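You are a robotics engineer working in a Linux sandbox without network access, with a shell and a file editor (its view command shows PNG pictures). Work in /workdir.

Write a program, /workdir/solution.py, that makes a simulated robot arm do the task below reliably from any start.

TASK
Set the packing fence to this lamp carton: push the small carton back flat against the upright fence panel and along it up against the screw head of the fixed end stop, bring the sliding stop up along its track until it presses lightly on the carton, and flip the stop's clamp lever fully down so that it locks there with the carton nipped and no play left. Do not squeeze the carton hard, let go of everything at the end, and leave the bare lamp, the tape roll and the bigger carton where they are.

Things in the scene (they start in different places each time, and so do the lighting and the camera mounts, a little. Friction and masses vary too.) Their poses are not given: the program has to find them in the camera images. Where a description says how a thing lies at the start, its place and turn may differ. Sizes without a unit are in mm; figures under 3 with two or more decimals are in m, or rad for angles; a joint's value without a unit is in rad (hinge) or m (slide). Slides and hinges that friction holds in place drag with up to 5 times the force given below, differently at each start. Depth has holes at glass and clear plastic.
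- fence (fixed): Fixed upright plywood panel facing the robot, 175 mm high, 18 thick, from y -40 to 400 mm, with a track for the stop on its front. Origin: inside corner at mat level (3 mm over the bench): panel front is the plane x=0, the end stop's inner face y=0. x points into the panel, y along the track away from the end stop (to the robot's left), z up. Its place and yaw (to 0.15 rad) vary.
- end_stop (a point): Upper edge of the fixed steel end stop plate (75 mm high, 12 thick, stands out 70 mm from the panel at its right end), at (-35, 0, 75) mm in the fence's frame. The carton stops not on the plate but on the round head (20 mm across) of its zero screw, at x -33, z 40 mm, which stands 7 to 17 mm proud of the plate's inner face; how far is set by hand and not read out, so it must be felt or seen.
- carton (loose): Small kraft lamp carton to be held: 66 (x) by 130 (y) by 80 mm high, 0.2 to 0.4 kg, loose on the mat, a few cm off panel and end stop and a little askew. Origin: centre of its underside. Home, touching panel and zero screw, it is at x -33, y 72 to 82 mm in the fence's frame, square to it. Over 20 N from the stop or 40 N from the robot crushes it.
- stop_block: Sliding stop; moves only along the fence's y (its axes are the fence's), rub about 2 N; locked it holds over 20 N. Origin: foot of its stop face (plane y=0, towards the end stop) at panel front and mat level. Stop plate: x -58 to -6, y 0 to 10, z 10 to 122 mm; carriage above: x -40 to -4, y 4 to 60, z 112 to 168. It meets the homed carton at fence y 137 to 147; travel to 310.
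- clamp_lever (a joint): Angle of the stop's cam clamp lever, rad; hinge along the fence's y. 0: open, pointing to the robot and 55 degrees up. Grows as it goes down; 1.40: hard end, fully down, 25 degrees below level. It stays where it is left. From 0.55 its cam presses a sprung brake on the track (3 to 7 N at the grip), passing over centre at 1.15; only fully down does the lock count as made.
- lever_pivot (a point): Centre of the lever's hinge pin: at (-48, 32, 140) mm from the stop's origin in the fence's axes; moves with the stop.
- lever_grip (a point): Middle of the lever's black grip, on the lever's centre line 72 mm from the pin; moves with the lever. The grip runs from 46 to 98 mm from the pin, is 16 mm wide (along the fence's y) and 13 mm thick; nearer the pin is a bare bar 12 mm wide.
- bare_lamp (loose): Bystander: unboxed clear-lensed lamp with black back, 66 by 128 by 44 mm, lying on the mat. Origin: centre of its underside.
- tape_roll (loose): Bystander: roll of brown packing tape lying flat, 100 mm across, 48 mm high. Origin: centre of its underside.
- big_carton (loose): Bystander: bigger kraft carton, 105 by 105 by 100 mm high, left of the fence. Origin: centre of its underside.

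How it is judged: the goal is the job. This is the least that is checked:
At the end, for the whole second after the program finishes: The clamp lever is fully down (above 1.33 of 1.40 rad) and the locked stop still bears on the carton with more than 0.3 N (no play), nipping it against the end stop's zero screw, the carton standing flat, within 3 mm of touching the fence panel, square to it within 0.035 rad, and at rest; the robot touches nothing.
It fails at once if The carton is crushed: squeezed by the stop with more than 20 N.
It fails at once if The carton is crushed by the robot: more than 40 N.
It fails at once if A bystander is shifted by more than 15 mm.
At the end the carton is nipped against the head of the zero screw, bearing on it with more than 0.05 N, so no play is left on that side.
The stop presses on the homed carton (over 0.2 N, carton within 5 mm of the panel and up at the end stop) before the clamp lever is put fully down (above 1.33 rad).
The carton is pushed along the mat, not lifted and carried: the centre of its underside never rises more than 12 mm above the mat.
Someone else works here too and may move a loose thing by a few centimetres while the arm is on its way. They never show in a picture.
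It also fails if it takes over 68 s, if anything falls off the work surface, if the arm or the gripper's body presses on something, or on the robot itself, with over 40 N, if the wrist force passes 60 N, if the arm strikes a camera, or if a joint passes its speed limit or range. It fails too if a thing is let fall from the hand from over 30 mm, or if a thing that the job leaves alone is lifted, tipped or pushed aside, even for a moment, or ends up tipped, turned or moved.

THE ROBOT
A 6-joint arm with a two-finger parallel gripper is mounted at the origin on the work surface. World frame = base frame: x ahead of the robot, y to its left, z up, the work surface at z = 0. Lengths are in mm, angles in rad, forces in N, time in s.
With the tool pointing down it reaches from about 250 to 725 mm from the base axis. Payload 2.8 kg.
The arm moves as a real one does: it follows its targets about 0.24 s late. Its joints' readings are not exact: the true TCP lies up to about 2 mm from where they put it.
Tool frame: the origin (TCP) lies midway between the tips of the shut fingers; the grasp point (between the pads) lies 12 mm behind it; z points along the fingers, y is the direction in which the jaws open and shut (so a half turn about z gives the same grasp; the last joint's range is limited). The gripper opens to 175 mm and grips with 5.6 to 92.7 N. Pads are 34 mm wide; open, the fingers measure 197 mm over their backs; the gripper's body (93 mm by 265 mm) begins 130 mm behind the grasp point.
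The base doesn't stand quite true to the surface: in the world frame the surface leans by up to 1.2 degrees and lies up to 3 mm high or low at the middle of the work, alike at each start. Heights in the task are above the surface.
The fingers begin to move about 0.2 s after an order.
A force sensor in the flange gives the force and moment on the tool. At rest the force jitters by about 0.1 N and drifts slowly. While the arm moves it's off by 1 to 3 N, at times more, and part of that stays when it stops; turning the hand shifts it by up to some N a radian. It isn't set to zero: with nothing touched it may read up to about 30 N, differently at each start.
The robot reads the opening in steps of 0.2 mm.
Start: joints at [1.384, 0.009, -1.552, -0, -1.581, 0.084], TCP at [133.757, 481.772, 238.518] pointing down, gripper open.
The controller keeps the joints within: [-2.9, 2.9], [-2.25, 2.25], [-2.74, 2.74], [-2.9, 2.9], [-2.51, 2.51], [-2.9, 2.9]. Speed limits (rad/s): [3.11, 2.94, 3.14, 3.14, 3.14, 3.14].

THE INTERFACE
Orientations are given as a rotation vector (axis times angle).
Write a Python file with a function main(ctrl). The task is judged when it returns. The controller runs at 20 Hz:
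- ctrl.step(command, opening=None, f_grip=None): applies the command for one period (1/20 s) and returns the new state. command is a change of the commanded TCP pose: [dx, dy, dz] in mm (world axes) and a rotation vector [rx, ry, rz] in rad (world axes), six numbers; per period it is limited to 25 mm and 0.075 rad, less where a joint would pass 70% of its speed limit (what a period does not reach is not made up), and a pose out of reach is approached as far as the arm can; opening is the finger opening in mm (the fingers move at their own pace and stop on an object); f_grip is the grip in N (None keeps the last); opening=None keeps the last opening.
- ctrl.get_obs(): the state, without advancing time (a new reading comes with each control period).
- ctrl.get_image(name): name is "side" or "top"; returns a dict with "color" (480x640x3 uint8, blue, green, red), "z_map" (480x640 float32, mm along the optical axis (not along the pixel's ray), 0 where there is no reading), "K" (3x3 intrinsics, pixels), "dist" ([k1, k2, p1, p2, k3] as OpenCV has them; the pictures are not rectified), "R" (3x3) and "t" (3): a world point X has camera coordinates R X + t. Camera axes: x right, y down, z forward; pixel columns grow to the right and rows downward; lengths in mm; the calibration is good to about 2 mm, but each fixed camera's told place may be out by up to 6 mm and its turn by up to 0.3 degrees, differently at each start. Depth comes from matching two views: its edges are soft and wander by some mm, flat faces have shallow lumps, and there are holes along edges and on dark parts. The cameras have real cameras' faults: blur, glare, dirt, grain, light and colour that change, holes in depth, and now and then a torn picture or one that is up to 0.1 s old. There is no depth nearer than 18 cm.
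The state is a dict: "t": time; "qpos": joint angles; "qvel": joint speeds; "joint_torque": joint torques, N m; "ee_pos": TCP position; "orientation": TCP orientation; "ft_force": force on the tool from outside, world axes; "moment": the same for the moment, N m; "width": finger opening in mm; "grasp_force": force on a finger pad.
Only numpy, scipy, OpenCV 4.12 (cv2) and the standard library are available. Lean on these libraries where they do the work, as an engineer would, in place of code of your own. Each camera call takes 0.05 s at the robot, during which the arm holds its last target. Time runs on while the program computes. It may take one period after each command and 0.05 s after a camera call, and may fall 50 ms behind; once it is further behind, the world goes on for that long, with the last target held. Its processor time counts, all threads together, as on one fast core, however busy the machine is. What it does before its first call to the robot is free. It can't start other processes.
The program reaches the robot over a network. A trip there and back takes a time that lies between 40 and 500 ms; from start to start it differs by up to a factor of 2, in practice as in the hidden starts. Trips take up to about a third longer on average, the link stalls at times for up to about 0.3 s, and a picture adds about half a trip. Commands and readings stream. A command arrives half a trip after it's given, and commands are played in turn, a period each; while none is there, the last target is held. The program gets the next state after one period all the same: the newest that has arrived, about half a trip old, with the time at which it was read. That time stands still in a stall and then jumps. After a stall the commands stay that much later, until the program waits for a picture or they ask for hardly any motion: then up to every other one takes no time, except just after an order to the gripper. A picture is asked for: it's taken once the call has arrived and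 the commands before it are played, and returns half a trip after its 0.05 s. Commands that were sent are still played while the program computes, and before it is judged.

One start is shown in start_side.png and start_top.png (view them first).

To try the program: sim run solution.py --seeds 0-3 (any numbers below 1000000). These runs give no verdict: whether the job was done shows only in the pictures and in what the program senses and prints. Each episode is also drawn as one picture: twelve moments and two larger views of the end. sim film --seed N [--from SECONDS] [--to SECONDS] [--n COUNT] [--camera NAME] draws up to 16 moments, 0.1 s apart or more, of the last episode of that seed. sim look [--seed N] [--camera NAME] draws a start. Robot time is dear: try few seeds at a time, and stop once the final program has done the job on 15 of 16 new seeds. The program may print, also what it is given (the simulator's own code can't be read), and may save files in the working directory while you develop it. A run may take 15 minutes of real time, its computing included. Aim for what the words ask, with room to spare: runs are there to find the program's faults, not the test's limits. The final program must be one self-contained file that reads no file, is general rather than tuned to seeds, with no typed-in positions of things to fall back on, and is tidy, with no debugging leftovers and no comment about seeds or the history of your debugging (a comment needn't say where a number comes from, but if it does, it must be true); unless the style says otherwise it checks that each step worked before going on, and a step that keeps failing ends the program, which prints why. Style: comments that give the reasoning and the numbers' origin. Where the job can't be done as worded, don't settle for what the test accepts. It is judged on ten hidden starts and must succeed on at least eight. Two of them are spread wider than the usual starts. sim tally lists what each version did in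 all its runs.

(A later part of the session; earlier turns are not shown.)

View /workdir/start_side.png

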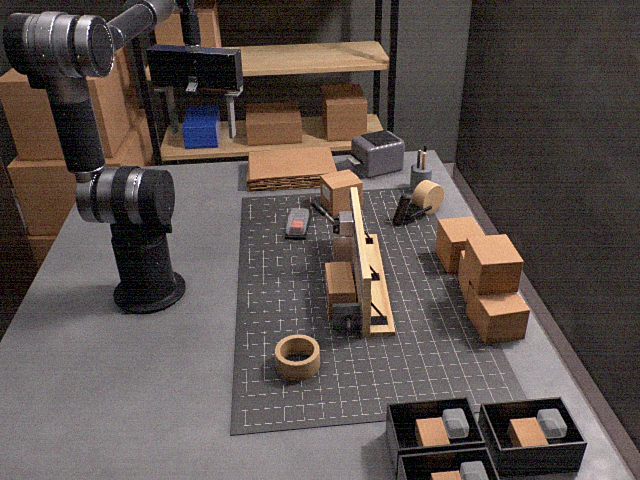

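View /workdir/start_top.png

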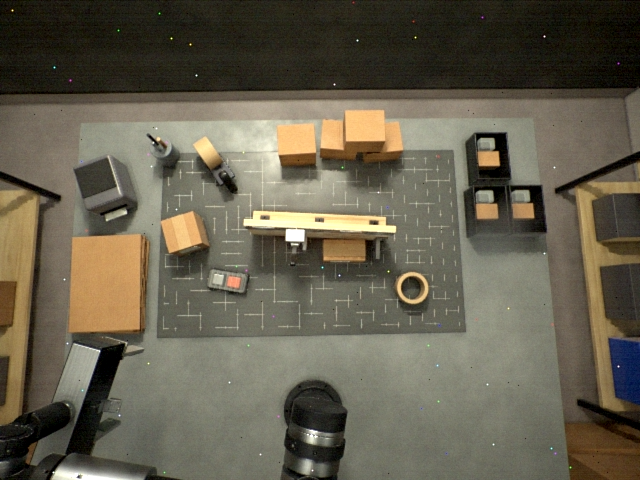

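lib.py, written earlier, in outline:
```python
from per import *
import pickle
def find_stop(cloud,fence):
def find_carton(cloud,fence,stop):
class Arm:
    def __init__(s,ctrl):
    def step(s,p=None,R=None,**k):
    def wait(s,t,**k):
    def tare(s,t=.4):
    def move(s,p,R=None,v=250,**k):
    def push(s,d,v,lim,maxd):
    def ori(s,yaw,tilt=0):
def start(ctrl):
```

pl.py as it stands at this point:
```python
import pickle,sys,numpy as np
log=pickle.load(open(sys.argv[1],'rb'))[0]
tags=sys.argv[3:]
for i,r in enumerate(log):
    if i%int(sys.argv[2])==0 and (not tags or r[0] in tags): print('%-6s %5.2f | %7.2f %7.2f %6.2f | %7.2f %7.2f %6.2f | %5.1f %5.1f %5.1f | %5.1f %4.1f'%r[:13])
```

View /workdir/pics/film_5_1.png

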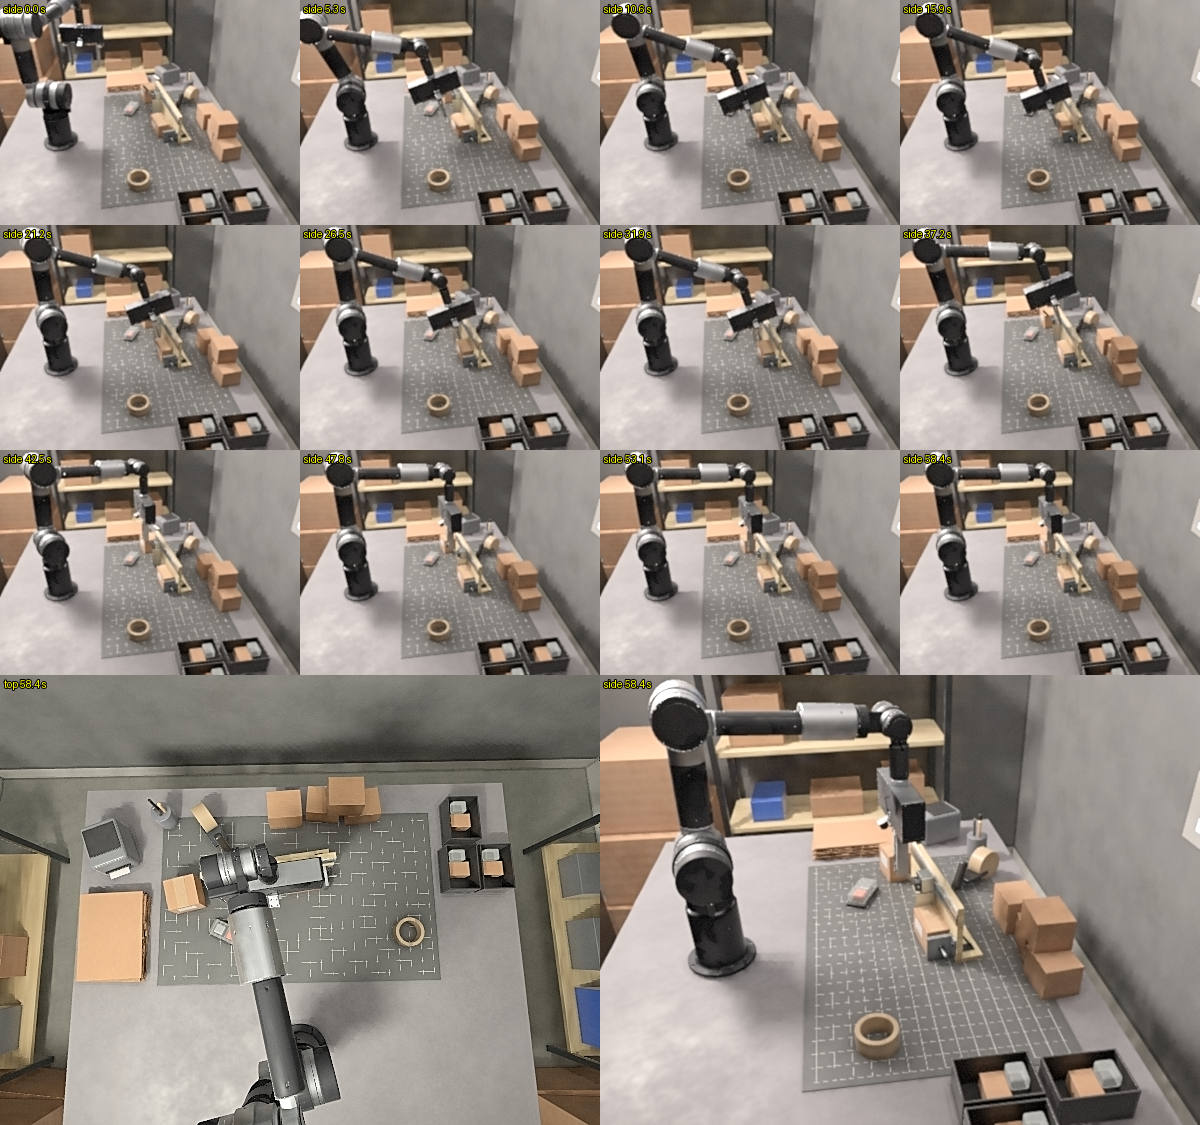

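```bash
cd /workdir; cat > e2.py <<'E'
import sys; sys.path.insert(0,'/workdir')
from lib import *
def main(ctrl):
  a,stop,car=start(ctrl)
  try:
    R=a.ori(np.pi/2,.26); x=-69.3
    a.tag='go'; a.move([car[0]-75,car[1]-10,250],R,opening=0,f_grip=40)
    a.move([car[0]-65,car[1]-10,35],v=200); a.tare()
    a.tag='fast'; a.push([1,0,0],20,8,x-9-a.cmd[0]); a.wait(.5)
    a.move(a.cmd-[12,0,-70],v=100)
    a.tag='go2'; y=car[1]+65+25; a.move([x+28,y,110]); a.move([x+28,y,45],v=80); a.tare()
    a.tag='fast2'; a.push([0,-1,0],25,10,y-165); 
    a.tag='slow2'; a.push([0,-1,0],6,6,35); a.wait(.5); y=a.pos[1]; print('y',y)
    a.tag='back2';a.move(a.cmd+[0,10,0],v=30); a.move([-40,y+8,250])
    a.tag='go3'; px=x+71-48; P=lambda th,y:np.array([px-72*np.cos(.96-th),y,140+72*np.sin(.96-th)-14])
    g=P(0,stop+22); a.move(g+[0,0,65],a.ori(0),opening=60); a.move(g,v=100); a.tare()
    a.tag='close'; a.wait(.6,opening=0,f_grip=12); ys=a.pos[1]-32
    a.tag='slide'; a.push([0,-1,0],50,14,ys-(y-17)-6); a.wait(.3)
    a.tag='slow3'; a.push([0,-1,0],3,8,20); a.wait(.5)
    a.tag='flip'; yy=a.cmd[1]
    for th in np.arange(0,1.62,.015):
        yy+=(a.f[1]-9.5)*.35*DT; a.step(P(th,yy))
        if a.f[2]>30: break
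    a.wait(.5); a.tag='rel'
    a.wait(.8,opening=40); a.move([a.cmd[0]-10,a.cmd[1]+3,250]); a.side()
    a.tag='go4'; a.move([x-45,y-82,250],R,opening=30,f_grip=6); a.move([x-35,y-82,35],v=200); a.tare()
    a.tag='probe'; a.push([1,0,0],3,22,32); a.wait(1)
  finally:
    pickle.dump((a.log,a.imgs),open('data/e2.pkl','wb'))
E
sim run e2.py --seeds 1; python3 pl.py data/e2.pkl 3 slow3 flip rel;  python3 pl.py data/e2.pkl 4 probe
```

```text
seed 1: ran (50.01 s, 0.2 s of it while the program computed)
  peaks (forces smoothed over 0.04 s; joint_speed as a share of its limit): {'wrist_N': 25.19, 'joint_speed': 0.47}
  printed:
    [ 1.26797103e-02 -2.88547791e-03  3.00000000e+00] [ 0.01481687 -0.0094996   2.73669664] [621.88189767 -81.17870246   4.77966651] 251.4989262414776 [-5.5390e+01  1.1484e+02  1.0000e-02  5.3580e+01  1.1687e+02  6.4700e+02] [-5.2960e+01  8.6670e+01  2.0000e-02  6.5160e+01  1.3521e+02  7.2900e+02]
    y 149.3764110139407
    side 33.0333 [-3.4970e+01  6.5030e+01 -9.0000e-02  5.4800e+01  1.3959e+02  6.4600e+02]
seed 1 drawn, picture: /workdir/pics/film_6_1.png
1 run
slow3  23.17 |  -87.59  168.05 184.98 |  -88.13  170.34 184.74 | -11.0   2.2  19.4 |  16.0 12.0
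slow3  23.33 |  -87.59  167.60 184.98 |  -88.14  169.39 184.75 | -11.1   2.7  19.7 |  16.0 12.0
slow3  23.48 |  -87.59  167.15 184.98 |  -88.14  168.92 184.74 | -11.0   2.6  19.6 |  16.0 12.0
slow3  23.63 |  -87.59  166.70 184.98 |  -88.13  168.46 184.76 | -11.2   2.7  19.2 |  16.0 12.0
slow3  23.78 |  -87.59  166.25 184.98 |  -88.13  168.01 184.76 | -10.8   2.8  19.4 |  16.0 12.0
slow3  23.93 |  -87.59  165.80 184.98 |  -88.14  167.56 184.76 | -10.9   2.6  19.1 |  16.0 12.0
slow3  24.07 |  -87.59  165.35 184.98 |  -88.14  167.13 184.76 | -11.4   2.6  19.1 |  16.0 12.0
slow3  24.23 |  -87.59  164.90 184.98 |  -88.15  166.63 184.75 | -11.5   2.8  19.6 |  16.0 12.0
slow3  24.38 |  -87.59  164.45 184.98 |  -88.15  166.21 184.76 | -11.5   2.9  19.6 |  16.0 12.0
slow3  24.53 |  -87.59  164.00 184.98 |  -88.16  165.95 184.75 | -11.7   4.0  19.7 |  16.0 12.0
slow3  24.68 |  -87.59  163.55 184.98 |  -88.16  165.86 184.72 | -10.7   5.0  18.4 |  16.0 12.0
slow3  24.82 |  -87.59  163.10 184.98 |  -88.19  165.78 184.69 | -10.9   6.3  18.9 |  16.0 12.0
slow3  24.98 |  -87.59  162.65 184.98 |  -88.20  165.71 184.69 | -11.0   7.4  19.5 |  16.0 12.0
slow3  25.13 |  -87.59  162.35 184.98 |  -88.24  165.63 184.62 | -10.8   8.9  19.4 |  16.0 12.0
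slow3  25.28 |  -87.59  162.35 184.98 |  -88.25  165.57 184.61 | -10.5  10.0  20.1 |  16.0 12.0
slow3  25.43 |  -87.59  162.35 184.98 |  -88.26  165.54 184.57 | -10.5  10.8  18.8 |  16.0 12.0
slow3  25.58 |  -87.59  162.35 184.98 |  -88.26  165.53 184.57 | -10.4  11.1  18.8 |  16.0 12.0
flip   25.73 |  -89.34  162.43 183.72 |  -88.28  165.53 184.54 | -10.3  11.1  19.0 |  16.0 12.0
flip   25.87 |  -91.90  162.50 181.72 |  -88.28  165.52 184.54 | -10.3  11.3  19.1 |  16.0 12.0
flip   26.03 |  -94.36  162.59 179.61 |  -89.56  165.50 183.23 |  -3.7  10.1  12.3 |  16.0 12.0
flip   26.18 |  -96.72  162.64 177.40 |  -91.30  165.47 181.36 |  -2.1  11.5   9.5 |  16.0 12.0
flip   26.33 |  -98.98  162.73 175.08 |  -93.23  165.45 179.26 |   0.2  11.7   7.9 |  16.0 12.0
flip   26.48 | -101.14  162.84 172.66 |  -95.25  165.43 177.02 |   0.8  12.3   6.2 |  16.0 12.0
flip   26.63 | -103.18  162.99 170.14 |  -97.27  165.40 174.69 |   1.6  12.8   5.9 |  16.0 12.0
flip   26.77 | -105.11  163.15 167.54 |  -99.12  165.39 172.42 |   2.2  13.0   5.6 |  16.0 12.0
flip   26.80 | -106.92  163.33 164.85 |  -99.45  165.36 172.02 |   2.1  12.9   5.6 |  16.0 12.0
flip   27.08 | -108.60  163.57 162.09 | -102.82  165.33 167.52 |   3.6  14.1   4.4 |  16.0 12.0
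flip   27.23 | -110.16  163.80 159.25 | -104.04  165.38 165.68 |   3.8  13.0   4.3 |  16.0 12.0
flip   27.38 | -111.59  163.96 156.34 | -105.51  165.44 163.40 |   3.8  12.1   3.9 |  16.0 12.0
flip   27.53 | -112.89  164.05 153.37 | -107.15  165.51 160.58 |   4.2   9.9   4.0 |  16.0 12.0
flip   27.68 | -114.06  164.04 150.35 | -108.66  165.58 157.77 |   4.5   8.0   4.6 |  16.0 12.0
flip   27.82 | -115.08  163.97 147.28 | -109.97  165.62 155.07 |   4.4   7.6   4.4 |  16.0 12.0
flip   27.98 | -115.97  163.86 144.16 | -111.31  165.65 151.98 |   4.9   7.0   4.1 |  16.0 12.0
flip   28.12 | -116.72  163.74 141.01 | -112.39  165.63 149.22 |   5.1   7.2   5.3 |  16.2 12.0
flip   28.28 | -117.32  163.62 137.83 | -113.46  165.60 146.11 |   4.5   7.3   6.2 |  16.2 12.0
flip   28.43 | -117.78  163.52 134.62 | -114.36  165.56 143.08 |   3.3   8.0   6.5 |  16.2 12.0
flip   28.57 | -118.10  163.47 131.39 | -115.05  165.54 140.19 |   3.6   9.0   7.6 |  16.2 12.0
flip   28.73 | -118.27  163.47 128.16 | -115.71  165.51 136.93 |   3.1  10.1   7.7 |  16.2 12.0
flip   28.88 | -118.29  163.50 124.92 | -116.14  165.48 134.05 |   3.1  10.1   8.5 |  16.2 12.0
flip   29.03 | -118.17  163.54 121.68 | -116.45  165.48 131.34 |   2.7  10.3   9.2 |  16.2 12.0
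flip   29.18 | -117.90  163.58 118.45 | -116.64  165.47 128.80 |   1.3  10.6   9.1 |  16.2 11.9
flip   29.33 | -117.49  163.62 115.24 | -116.71  165.45 126.18 |  -0.2   9.1   9.2 |  16.2 11.9
flip   29.48 | -116.94  163.61 112.05 | -116.66  165.46 122.91 |   0.6   9.5   9.5 |  16.2 11.9
flip   29.62 | -116.24  163.57 108.89 | -116.50  165.50 119.83 |   0.4   7.9   9.2 |  16.2 11.9
flip   29.78 | -115.40  163.49 105.76 | -116.17  165.52 116.39 |  -0.3   7.4   8.7 |  16.2 11.9
flip   29.93 | -114.42  163.35 102.67 | -115.69  165.57 113.16 |   0.0   5.9   8.7 |  16.2 11.9
flip   30.07 | -113.30  163.16  99.63 | -115.12  165.55 110.14 |   0.1   5.5   9.1 |  16.2 11.9
flip   30.23 | -112.04  162.97  96.64 | -114.34  165.54 106.79 |  -0.1   5.9   8.0 |  16.2 11.9
flip   30.38 | -110.66  162.76  93.71 | -113.53  165.54 103.81 |   0.1   5.2   8.4 |  16.2 11.9
flip   30.52 | -109.14  162.52  90.85 | -112.56  165.54 100.72 |  -0.6   4.3   7.5 |  16.2 11.9
flip   30.68 | -107.49  162.23  88.06 | -111.39  165.56  97.48 |  -0.9   4.3   7.3 |  16.2 11.9
flip   30.83 | -105.72  161.95  85.35 | -110.13  165.54  94.37 |  -0.3   2.8   7.5 |  16.0 12.0
flip   30.98 | -103.84  161.64  82.71 | -108.65  165.45  91.13 |   1.5   4.7   7.9 |  16.2 12.0
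flip   31.13 | -103.18  161.55  81.86 | -107.74  165.30  88.46 |  -1.6   8.0  18.9 |  16.0 11.8
flip   31.28 | -103.18  161.55  81.86 | -106.91  165.16  85.63 |  -3.7   9.7  18.9 |  16.0 11.8
flip   31.43 | -103.18  161.55  81.86 | -106.06  165.06  83.13 |  -5.2  12.2  19.8 |  16.0 11.9
rel    31.57 | -103.18  161.55  81.86 | -105.73  165.06  82.24 |  -6.2  12.5  19.0 |  16.0 11.9
rel    31.73 | -103.18  161.55  81.86 | -105.61  165.08  82.01 |  -6.9  12.9  19.4 |  16.0 11.9
rel    31.88 | -103.18  161.55  81.86 | -105.17  164.76  81.70 |  -1.8   0.7  -1.6 |  18.8  0.0
rel    32.03 | -103.18  161.55  81.86 | -104.41  162.78  80.94 |   0.2   0.2  -0.0 |  38.8  0.0
rel    32.18 | -103.18  161.55  81.86 | -104.39  161.97  80.91 |  -0.1   0.4  -0.0 |  40.0  0.0
rel    32.33 | -103.18  161.55  81.86 | -103.94  161.73  81.31 |  -0.5   0.3   0.1 |  40.0  0.0
rel    32.48 | -104.36  161.90 101.71 | -103.45  161.63  81.71 |  -0.3   0.7   0.2 |  40.0  0.0
rel    32.63 | -107.12  162.73 148.03 | -102.60  161.66  82.72 |   0.7   0.3  -1.5 |  40.0  0.0
rel    32.78 | -110.26  163.68 200.98 | -105.02  161.35  99.00 |  -0.0   0.8  -1.6 |  40.0  0.0
rel    32.93 | -112.63  164.38 240.69 | -105.54  161.03 138.07 |  -0.2   0.8   0.5 |  40.0  0.0
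probe  37.07 | -103.85   67.38  35.00 | -103.92   67.62  35.87 |   0.3   0.2   0.5 |  30.1  0.0
probe  37.27 | -103.25   67.38  35.00 | -104.12   67.43  35.28 |  -0.0   0.5   0.2 |  30.1  0.0
probe  37.46 | -102.65   67.38  35.00 | -104.48   67.47  34.44 |   0.8   0.4   0.2 |  30.1  0.0
probe  37.66 | -102.05   67.38  35.00 | -104.46   67.47  33.94 |   0.1   0.4  -0.3 |  30.1  0.0
probe  37.87 | -101.45   67.38  35.00 | -102.82   67.23  34.86 |  -0.1   0.5  -0.4 |  30.1  0.0
probe  38.07 | -100.85   67.38  35.00 | -101.97   67.11  35.10 |   0.2   0.8  -0.3 |  30.1  0.0
probe  38.27 | -100.25   67.38  35.00 | -101.33   67.03  35.16 |   0.6   0.4  -0.3 |  30.1  0.0
probe  38.47 |  -99.65   67.38  35.00 | -100.72   66.94  35.18 |   0.2   0.0  -0.3 |  30.1  0.0
probe  38.67 |  -99.05   67.38  35.00 | -100.12   66.86  35.19 |   0.5   0.5  -0.0 |  30.1  0.0
probe  38.87 |  -98.45   67.38  35.00 |  -99.46   67.14  35.21 |   0.3   0.5  -0.6 |  30.1  0.0
probe  39.07 |  -97.85   67.38  35.00 |  -98.81   67.46  35.20 |   0.2   0.4   0.0 |  30.1  0.0
probe  39.26 |  -97.25   67.38  35.00 |  -98.22   67.56  35.19 |   0.2   0.9   0.2 |  30.1  0.0
probe  39.47 |  -96.65   67.38  35.00 |  -97.57   67.59  35.21 |  -0.3   0.6  -0.1 |  30.1  0.0
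probe  39.66 |  -96.05   67.38  35.00 |  -97.00   67.61  35.20 |  -0.1   0.5  -0.1 |  30.1  0.0
probe  39.85 |  -95.45   67.38  35.00 |  -96.43   67.64  35.19 |  -0.3   0.6  -0.4 |  30.1  0.0
probe  40.07 |  -94.85   67.38  35.00 |  -95.82   67.53  35.19 |  -0.1   0.2  -0.2 |  30.1  0.0
probe  40.27 |  -94.25   67.38  35.00 |  -95.41   67.45  35.22 |  -0.2   0.5  -0.3 |  30.1  0.0
probe  40.47 |  -93.65   67.38  35.00 |  -94.87   67.41  35.21 |  -0.3   0.7  -0.1 |  30.1  0.0
probe  40.67 |  -93.05   67.38  35.00 |  -94.27   67.40  35.21 |  -0.1   0.5  -0.0 |  30.1  0.0
probe  40.87 |  -92.45   67.38  35.00 |  -93.67   67.41  35.22 |   0.2   0.5  -0.1 |  30.1  0.0
probe  41.07 |  -91.85   67.38  35.00 |  -93.07   67.40  35.22 |   0.5   0.6  -0.1 |  30.1  0.0
probe  41.27 |  -91.25   67.38  35.00 |  -92.48   67.40  35.21 |   0.2   0.7   0.3 |  30.1  0.0
probe  41.47 |  -90.65   67.38  35.00 |  -91.87   67.39  35.22 |  -0.7   0.5   0.8 |  30.1  0.0
probe  41.67 |  -90.05   67.38  35.00 |  -91.28   67.40  35.21 |  -0.4   0.9   0.0 |  30.1  0.0
probe  41.86 |  -89.45   67.38  35.00 |  -90.68   67.39  35.23 |  -0.6  -0.0   0.1 |  30.1  0.0
probe  42.06 |  -88.85   67.38  35.00 |  -90.10   67.40  35.22 |  -0.1   0.6   0.2 |  30.1  0.0
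probe  42.27 |  -88.25   67.38  35.00 |  -89.47   67.39  35.22 |  -0.4   0.5   0.3 |  30.1  0.0
probe  42.47 |  -87.65   67.38  35.00 |  -88.98   67.40  35.15 |  -1.5   0.6   0.6 |  30.1  0.7
probe  42.67 |  -87.05   67.38  35.00 |  -88.43   67.48  35.14 |  -1.7   1.9   0.7 |  29.9  0.8
probe  42.86 |  -86.45   67.38  35.00 |  -87.88   67.50  35.15 |  -2.3   1.3   0.3 |  29.9  0.8
probe  43.07 |  -85.85   67.38  35.00 |  -87.30   67.51  35.12 |  -2.1   1.3   0.3 |  29.9  0.8
probe  43.27 |  -85.25   67.38  35.00 |  -86.56   67.49  35.13 |  -1.8   2.2   0.1 |  29.9  0.7
probe  43.47 |  -84.65   67.38  35.00 |  -85.92   67.49  35.16 |  -1.4   2.0  -0.4 |  29.9  0.7
probe  43.67 |  -84.05   67.38  35.00 |  -85.29   67.36  35.20 |  -1.1   1.6  -0.9 |  29.9  0.6
probe  43.87 |  -83.45   67.38  35.00 |  -84.72   67.38  35.20 |  -0.9   1.3  -0.5 |  29.9  0.6
probe  44.07 |  -82.85   67.38  35.00 |  -84.19   67.48  35.16 |  -2.0   2.2   0.2 |  29.9  1.0
probe  44.27 |  -82.25   67.38  35.00 |  -83.81   67.56  35.05 |  -7.8   3.7   4.3 |  29.9  3.8
probe  44.47 |  -81.65   67.38  35.00 |  -83.60   67.59  34.97 | -15.0   4.7  10.7 |  29.9  7.4
probe  44.67 |  -81.05   67.38  35.00 |  -83.14   67.59  35.07 | -15.7   4.4  11.8 |  28.9  7.9
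probe  44.87 |  -80.45   67.38  35.00 |  -82.42   67.59  35.23 | -16.0   3.9  13.0 |  27.5  8.0
probe  45.07 |  -79.85   67.38  35.00 |  -81.72   67.58  35.39 | -16.5   4.8  14.5 |  26.1  8.2
probe  45.26 |  -79.25   67.38  35.00 |  -81.05   67.57  35.54 | -16.8   4.9  16.1 |  24.6  8.3
probe  45.47 |  -78.65   67.38  35.00 |  -80.30   67.56  35.71 | -16.6   5.2  17.1 |  23.0  8.5
probe  45.66 |  -78.05   67.38  35.00 |  -79.77   67.45  35.70 | -17.0   4.7  17.0 |  22.0  8.5
probe  45.87 |  -77.45   67.38  35.00 |  -79.19   67.31  35.72 | -17.2   4.6  17.2 |  20.8  8.5
probe  46.07 |  -76.85   67.38  35.00 |  -78.61   67.26  35.74 | -17.9   3.9  17.4 |  19.6  8.6
probe  46.27 |  -76.25   67.38  35.00 |  -78.05   67.18  35.75 | -17.7   4.0  17.5 |  18.4  8.6
probe  46.47 |  -75.65   67.38  35.00 |  -77.45   67.10  35.78 | -17.3   3.9  18.2 |  17.2  8.6
probe  46.67 |  -75.05   67.38  35.00 |  -76.95   67.02  35.73 | -17.3   2.3  14.8 |  16.2  8.3
probe  46.86 |  -74.45   67.38  35.00 |  -76.32   67.00  35.81 | -17.0   2.7  17.4 |  14.9  8.6
probe  47.06 |  -73.85   67.38  35.00 |  -75.88   66.93  35.68 | -17.2   2.2  15.9 |  13.9  8.4
probe  47.27 |  -73.25   67.38  35.00 |  -75.15   66.90  35.81 | -17.5   2.2  17.6 |  12.3  8.6
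probe  47.46 |  -72.65   67.38  35.00 |  -74.60   66.87  35.82 | -17.6   1.8  18.5 |  11.3  8.7
probe  47.67 |  -72.20   67.38  35.00 |  -73.97   66.83  35.84 | -17.2   1.5  18.2 |  10.1  8.6
probe  47.86 |  -72.20   67.38  35.00 |  -73.59   66.76  35.68 | -17.3   1.8  18.0 |   9.3  8.7
probe  48.06 |  -72.20   67.38  35.00 |  -73.03   66.76  35.81 | -16.7   1.4  18.3 |   8.1  8.6
probe  48.27 |  -72.20   67.38  35.00 |  -72.91   66.78  35.85 | -16.6   1.2  18.2 |   7.9  8.6
probe  48.47 |  -72.20   67.38  35.00 |  -72.89   66.77  35.86 | -16.6   1.6  18.5 |   7.9  8.6
```

```bash
cd /workdir; cat > e3.py <<'E'
import sys; sys.path.insert(0,'/workdir')
from lib import *
def main(ctrl):
  a,stop,car=start(ctrl)
  def hold(F,t,name):
    a.tag=name; rec=[]
    for i in range(int(t/DT)):
        a.step(a.cmd+[0,np.clip((a.f[1]-F)*.45,-4,4)*DT,0]); rec.append([a.pos[1],a.f[1],a.o['width'],a.o['grasp_force']])
    r=np.array(rec); print(name,F,' '.join('%.3f/%.1f'%(c[:,0].mean(),c[:,1].mean()) for c in np.array_split(r,int(t*2))))
  try:
    R=a.ori(np.pi/2,.26); x=-69.3
    a.tag='go'; a.move([car[0]-75,car[1]-10,250],R,opening=40,f_grip=5.6)
    a.move([car[0]-75,car[1]-10,35],v=200); a.tare()
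    a.tag='fast'; a.push([1,0,0],12,5,60); a.wait(.5)
    a.move(a.cmd-[12,0,-70],v=100)
    a.tag='go2'; y=car[1]+65+25; a.move([x+35,y,110],opening=0,f_grip=40); a.move([x+35,y,45],v=80); a.tare()
    a.tag='fast2'; a.push([0,-1,0],25,10,y-162); 
    a.tag='slow2'; a.push([0,-1,0],6,6,35); a.wait(.5); y=a.pos[1]; print('y',y)
    a.tag='back2';a.move(a.cmd+[0,10,0],v=30); a.move([-40,y+8,250])
    a.tag='go3'; px=x+71-48; P=lambda th,y:np.array([px-72*np.cos(.96-th),y,140+72*np.sin(.96-th)-14])
    g=P(0,stop+22); a.move(g+[0,0,65],a.ori(0),opening=60); a.move(g,v=100); a.tare()
    a.tag='close'; a.wait(.6,opening=0,f_grip=15); ys=a.pos[1]-32
    a.tag='slide'; a.push([0,-1,0],50,14,ys-(y-17)-3); a.wait(.3)
    hold(6,3,'u'); hold(14,3,'u'); hold(5,3,'u'); hold(12,2,'u')
    a.tag='flip'; yy=a.cmd[1]
    for th in np.arange(0,1.56,.025):
        yy+=(a.f[1]-12)*.35*DT; a.step(P(th,yy))
    hold(14,4,'L'); hold(0,3,'L'); hold(-14,8,'L'); hold(0,3,'L'); hold(14,6,'L')
  finally:
    pickle.dump((a.log,a.imgs),open('data/e3.pkl','wb'))
E
sim run e3.py --seeds 1; python3 pl.py data/e3.pkl 4 fast flip
```

```text
seed 1: ran (63.96 s, 0.2 s of it while the program computed)
  peaks (forces smoothed over 0.04 s; joint_speed as a share of its limit): {'wrist_N': 29.94, 'joint_speed': 0.46}
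  printed:
    [ 1.26797103e-02 -2.88547791e-03  3.00000000e+00] [ 0.01481687 -0.0094996   2.73669664] [621.88189767 -81.17870246   4.77966651] 251.4989262414776 [-5.5390e+01  1.1484e+02  1.0000e-02  5.3580e+01  1.1687e+02  6.4700e+02] [-5.2960e+01  8.6670e+01  2.0000e-02  6.5160e+01  1.3521e+02  7.2900e+02]
    y 149.43604669946308
    u 6 167.189/2.4 165.913/2.6 165.295/3.2 165.170/4.8 165.122/5.6 165.104/5.8
    u 14 165.079/6.7 164.922/10.4 164.818/12.8 164.776/14.0 164.768/14.2 164.766/14.2
    u 5 164.764/14.3 164.810/13.9 165.138/5.4 165.210/3.7 165.210/3.7 165.208/3.7
    u 12 165.208/3.6 165.075/6.3 164.806/13.2 164.786/13.5
    L 14 164.726/8.5 164.340/16.3 164.324/16.9 164.324/16.9 164.325/17.0 164.354/16.7 164.512/12.5 164.539/11.8
    L 0 164.536/11.8 164.753/6.3 164.929/1.0 164.980/-0.5 164.986/-0.6 164.986/-0.6
    L -14 164.994/-0.9 165.183/-5.3 165.469/-11.1 165.618/-13.7 165.647/-14.4 165.650/-14.4 165.652/-14.3 165.650/-14.4 165.645/-14.5 165.654/-14.4 165.649/-14.5 165.652/-14.5 165.651/-14.4 165.649/-14.5 165.653/-14.4 165.652/-14.3
    L 0 165.653/-14.4 165.433/-9.8 165.032/-1.8 164.948/1.0 164.942/1.1 164.944/1.2
    L 14 164.940/1.2 164.793/5.0 164.551/11.1 164.445/14.0 164.431/14.4 164.429/14.5 164.427/14.4 164.429/14.4 164.433/14.3 164.430/14.3 164.429/14.3 164.431/14.3
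seed 1 drawn, picture: /workdir/pics/film_7_1.png
1 run
fast    5.48 | -127.99  104.84  35.00 | -130.01  104.83  35.77 |  -0.5  -0.3  -0.1 |  40.0  0.0
fast    5.68 | -125.59  104.84  35.00 | -130.69  104.87  33.92 |  -0.6  -0.3  -0.6 |  40.0  0.0
fast    5.88 | -123.19  104.84  35.00 | -128.02  104.74  34.31 |  -0.7  -0.2  -0.6 |  40.0  0.0
fast    6.08 | -120.79  104.84  35.00 | -125.05  104.60  34.92 |   0.0  -0.8  -0.0 |  40.0  0.0
fast    6.28 | -118.39  104.84  35.00 | -122.47  104.48  35.11 |  -1.0  -0.2  -1.0 |  40.0  0.0
fast    6.48 | -115.99  104.84  35.00 | -120.02  104.38  35.18 |  -0.1  -0.7  -1.0 |  40.0  0.0
fast    6.68 | -113.59  104.84  35.00 | -117.61  104.28  35.21 |  -0.8  -0.6  -0.5 |  40.0  0.0
fast    6.88 | -111.19  104.84  35.00 | -115.29  104.52  35.19 |  -0.1  -0.2  -0.6 |  40.0  0.0
fast    7.08 | -108.79  104.84  35.00 | -112.99  104.92  35.10 |  -1.5  -0.7   0.2 |  40.0  0.5
fast    7.28 | -106.39  104.84  35.00 | -110.44  105.07  35.13 |  -1.7  -0.8  -0.3 |  40.0  0.5
fast    7.48 | -103.99  104.84  35.00 | -107.99  105.08  35.15 |  -1.9  -0.1  -0.2 |  40.0  0.5
fast    7.68 | -101.59  104.84  35.00 | -105.54  105.11  35.18 |  -1.2  -1.0  -0.2 |  40.0  0.5
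fast    7.88 |  -99.19  104.84  35.00 | -103.14  105.13  35.18 |  -1.2  -0.6  -0.6 |  40.0  0.5
fast    8.08 |  -96.79  104.84  35.00 | -100.71  104.94  35.23 |  -1.5  -0.3   0.1 |  40.0  0.5
fast    8.28 |  -94.39  104.84  35.00 |  -98.33  104.88  35.21 |  -2.0  -0.3  -0.2 |  40.0  0.5
fast    8.48 |  -91.99  104.84  35.00 |  -95.92  104.86  35.23 |  -1.4  -0.3  -0.5 |  40.0  0.5
fast    8.68 |  -89.59  104.84  35.00 |  -93.53  104.84  35.21 |  -1.6  -0.6  -0.6 |  40.0  0.5
fast    8.88 |  -87.19  104.84  35.00 |  -91.12  104.85  35.22 |  -1.8  -0.6  -0.2 |  40.0  0.5
fast    9.08 |  -84.79  104.84  35.00 |  -88.87  104.73  35.16 |  -2.9  -2.0   0.3 |  40.0  1.4
fast    9.28 |  -84.19  104.84  35.00 |  -87.02  104.58  35.29 | -16.0   1.0  12.9 |  37.2  7.7
fast    9.48 |  -84.19  104.84  35.00 |  -85.00  104.59  35.64 | -16.1  -0.6  15.8 |  32.9  8.0
fast    9.68 |  -84.35  104.84  35.89 |  -84.57  104.60  35.73 | -16.4  -0.4  16.0 |  32.1  8.0
fast    9.88 |  -87.30  104.84  53.15 |  -84.48  104.60  35.77 | -15.9  -0.4  14.9 |  31.9  7.8
fast   10.08 |  -91.97  104.84  80.36 |  -89.47  104.80  38.04 |  -7.6  -2.4  -7.9 |  39.2  4.3
fast   10.28 |  -95.61  104.84 101.60 |  -93.29  104.94  58.19 |  -9.6  -3.2  -4.7 |  32.9  4.4
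flip   35.48 |  -89.05  161.13 183.93 |  -88.42  164.80 184.71 | -13.1  13.6  22.3 |  16.0 15.0
flip   35.68 |  -94.62  161.24 179.37 |  -88.53  164.77 184.64 |  -9.8  13.6  20.2 |  16.0 15.0
flip   35.88 |  -99.71  161.38 174.28 |  -91.46  164.74 181.48 |  -3.6  14.4  12.3 |  16.0 15.0
flip   36.08 | -104.27  161.58 168.71 |  -95.53  164.72 176.91 |  -0.8  15.6   8.4 |  16.0 15.0
flip   36.28 | -108.24  161.85 162.71 |  -99.80  164.69 171.66 |   1.3  17.2   6.5 |  16.0 15.0
flip   36.48 | -111.59  162.15 156.34 | -103.83  164.72 165.95 |   2.9  15.2   5.1 |  16.0 15.0
flip   36.67 | -114.30  162.32 149.67 | -107.28  164.81 160.13 |   3.5  12.5   5.5 |  16.0 15.0
flip   36.88 | -116.32  162.34 142.76 | -110.48  164.88 153.49 |   3.1  10.5   5.1 |  16.0 15.0
flip   37.08 | -117.64  162.24 135.69 | -112.97  164.91 146.96 |   3.3  10.8   7.0 |  16.0 15.0
flip   37.27 | -118.26  162.16 128.52 | -114.69  164.90 140.78 |   3.0  11.3   8.3 |  16.2 15.0
flip   37.48 | -118.15  162.14 121.32 | -115.93  164.87 133.87 |   2.7  11.1   9.4 |  16.2 15.0
flip   37.68 | -117.32  162.11 114.17 | -116.40  164.85 127.91 |   1.0  11.6   9.9 |  16.2 14.9
flip   37.88 | -115.79  162.05 107.14 | -116.31  164.87 121.03 |   0.7  10.1  10.2 |  16.2 14.9
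flip   38.08 | -113.56  161.87 100.30 | -115.53  164.88 113.81 |  -0.9   8.6   9.0 |  16.2 14.9
flip   38.27 | -110.66  161.61  93.71 | -114.15  164.87 107.03 |   0.8   7.2   9.3 |  16.2 14.9
flip   38.48 | -107.11  161.25  87.45 | -111.93  164.89  99.86 |  -1.0   6.9   8.9 |  16.2 14.9
```

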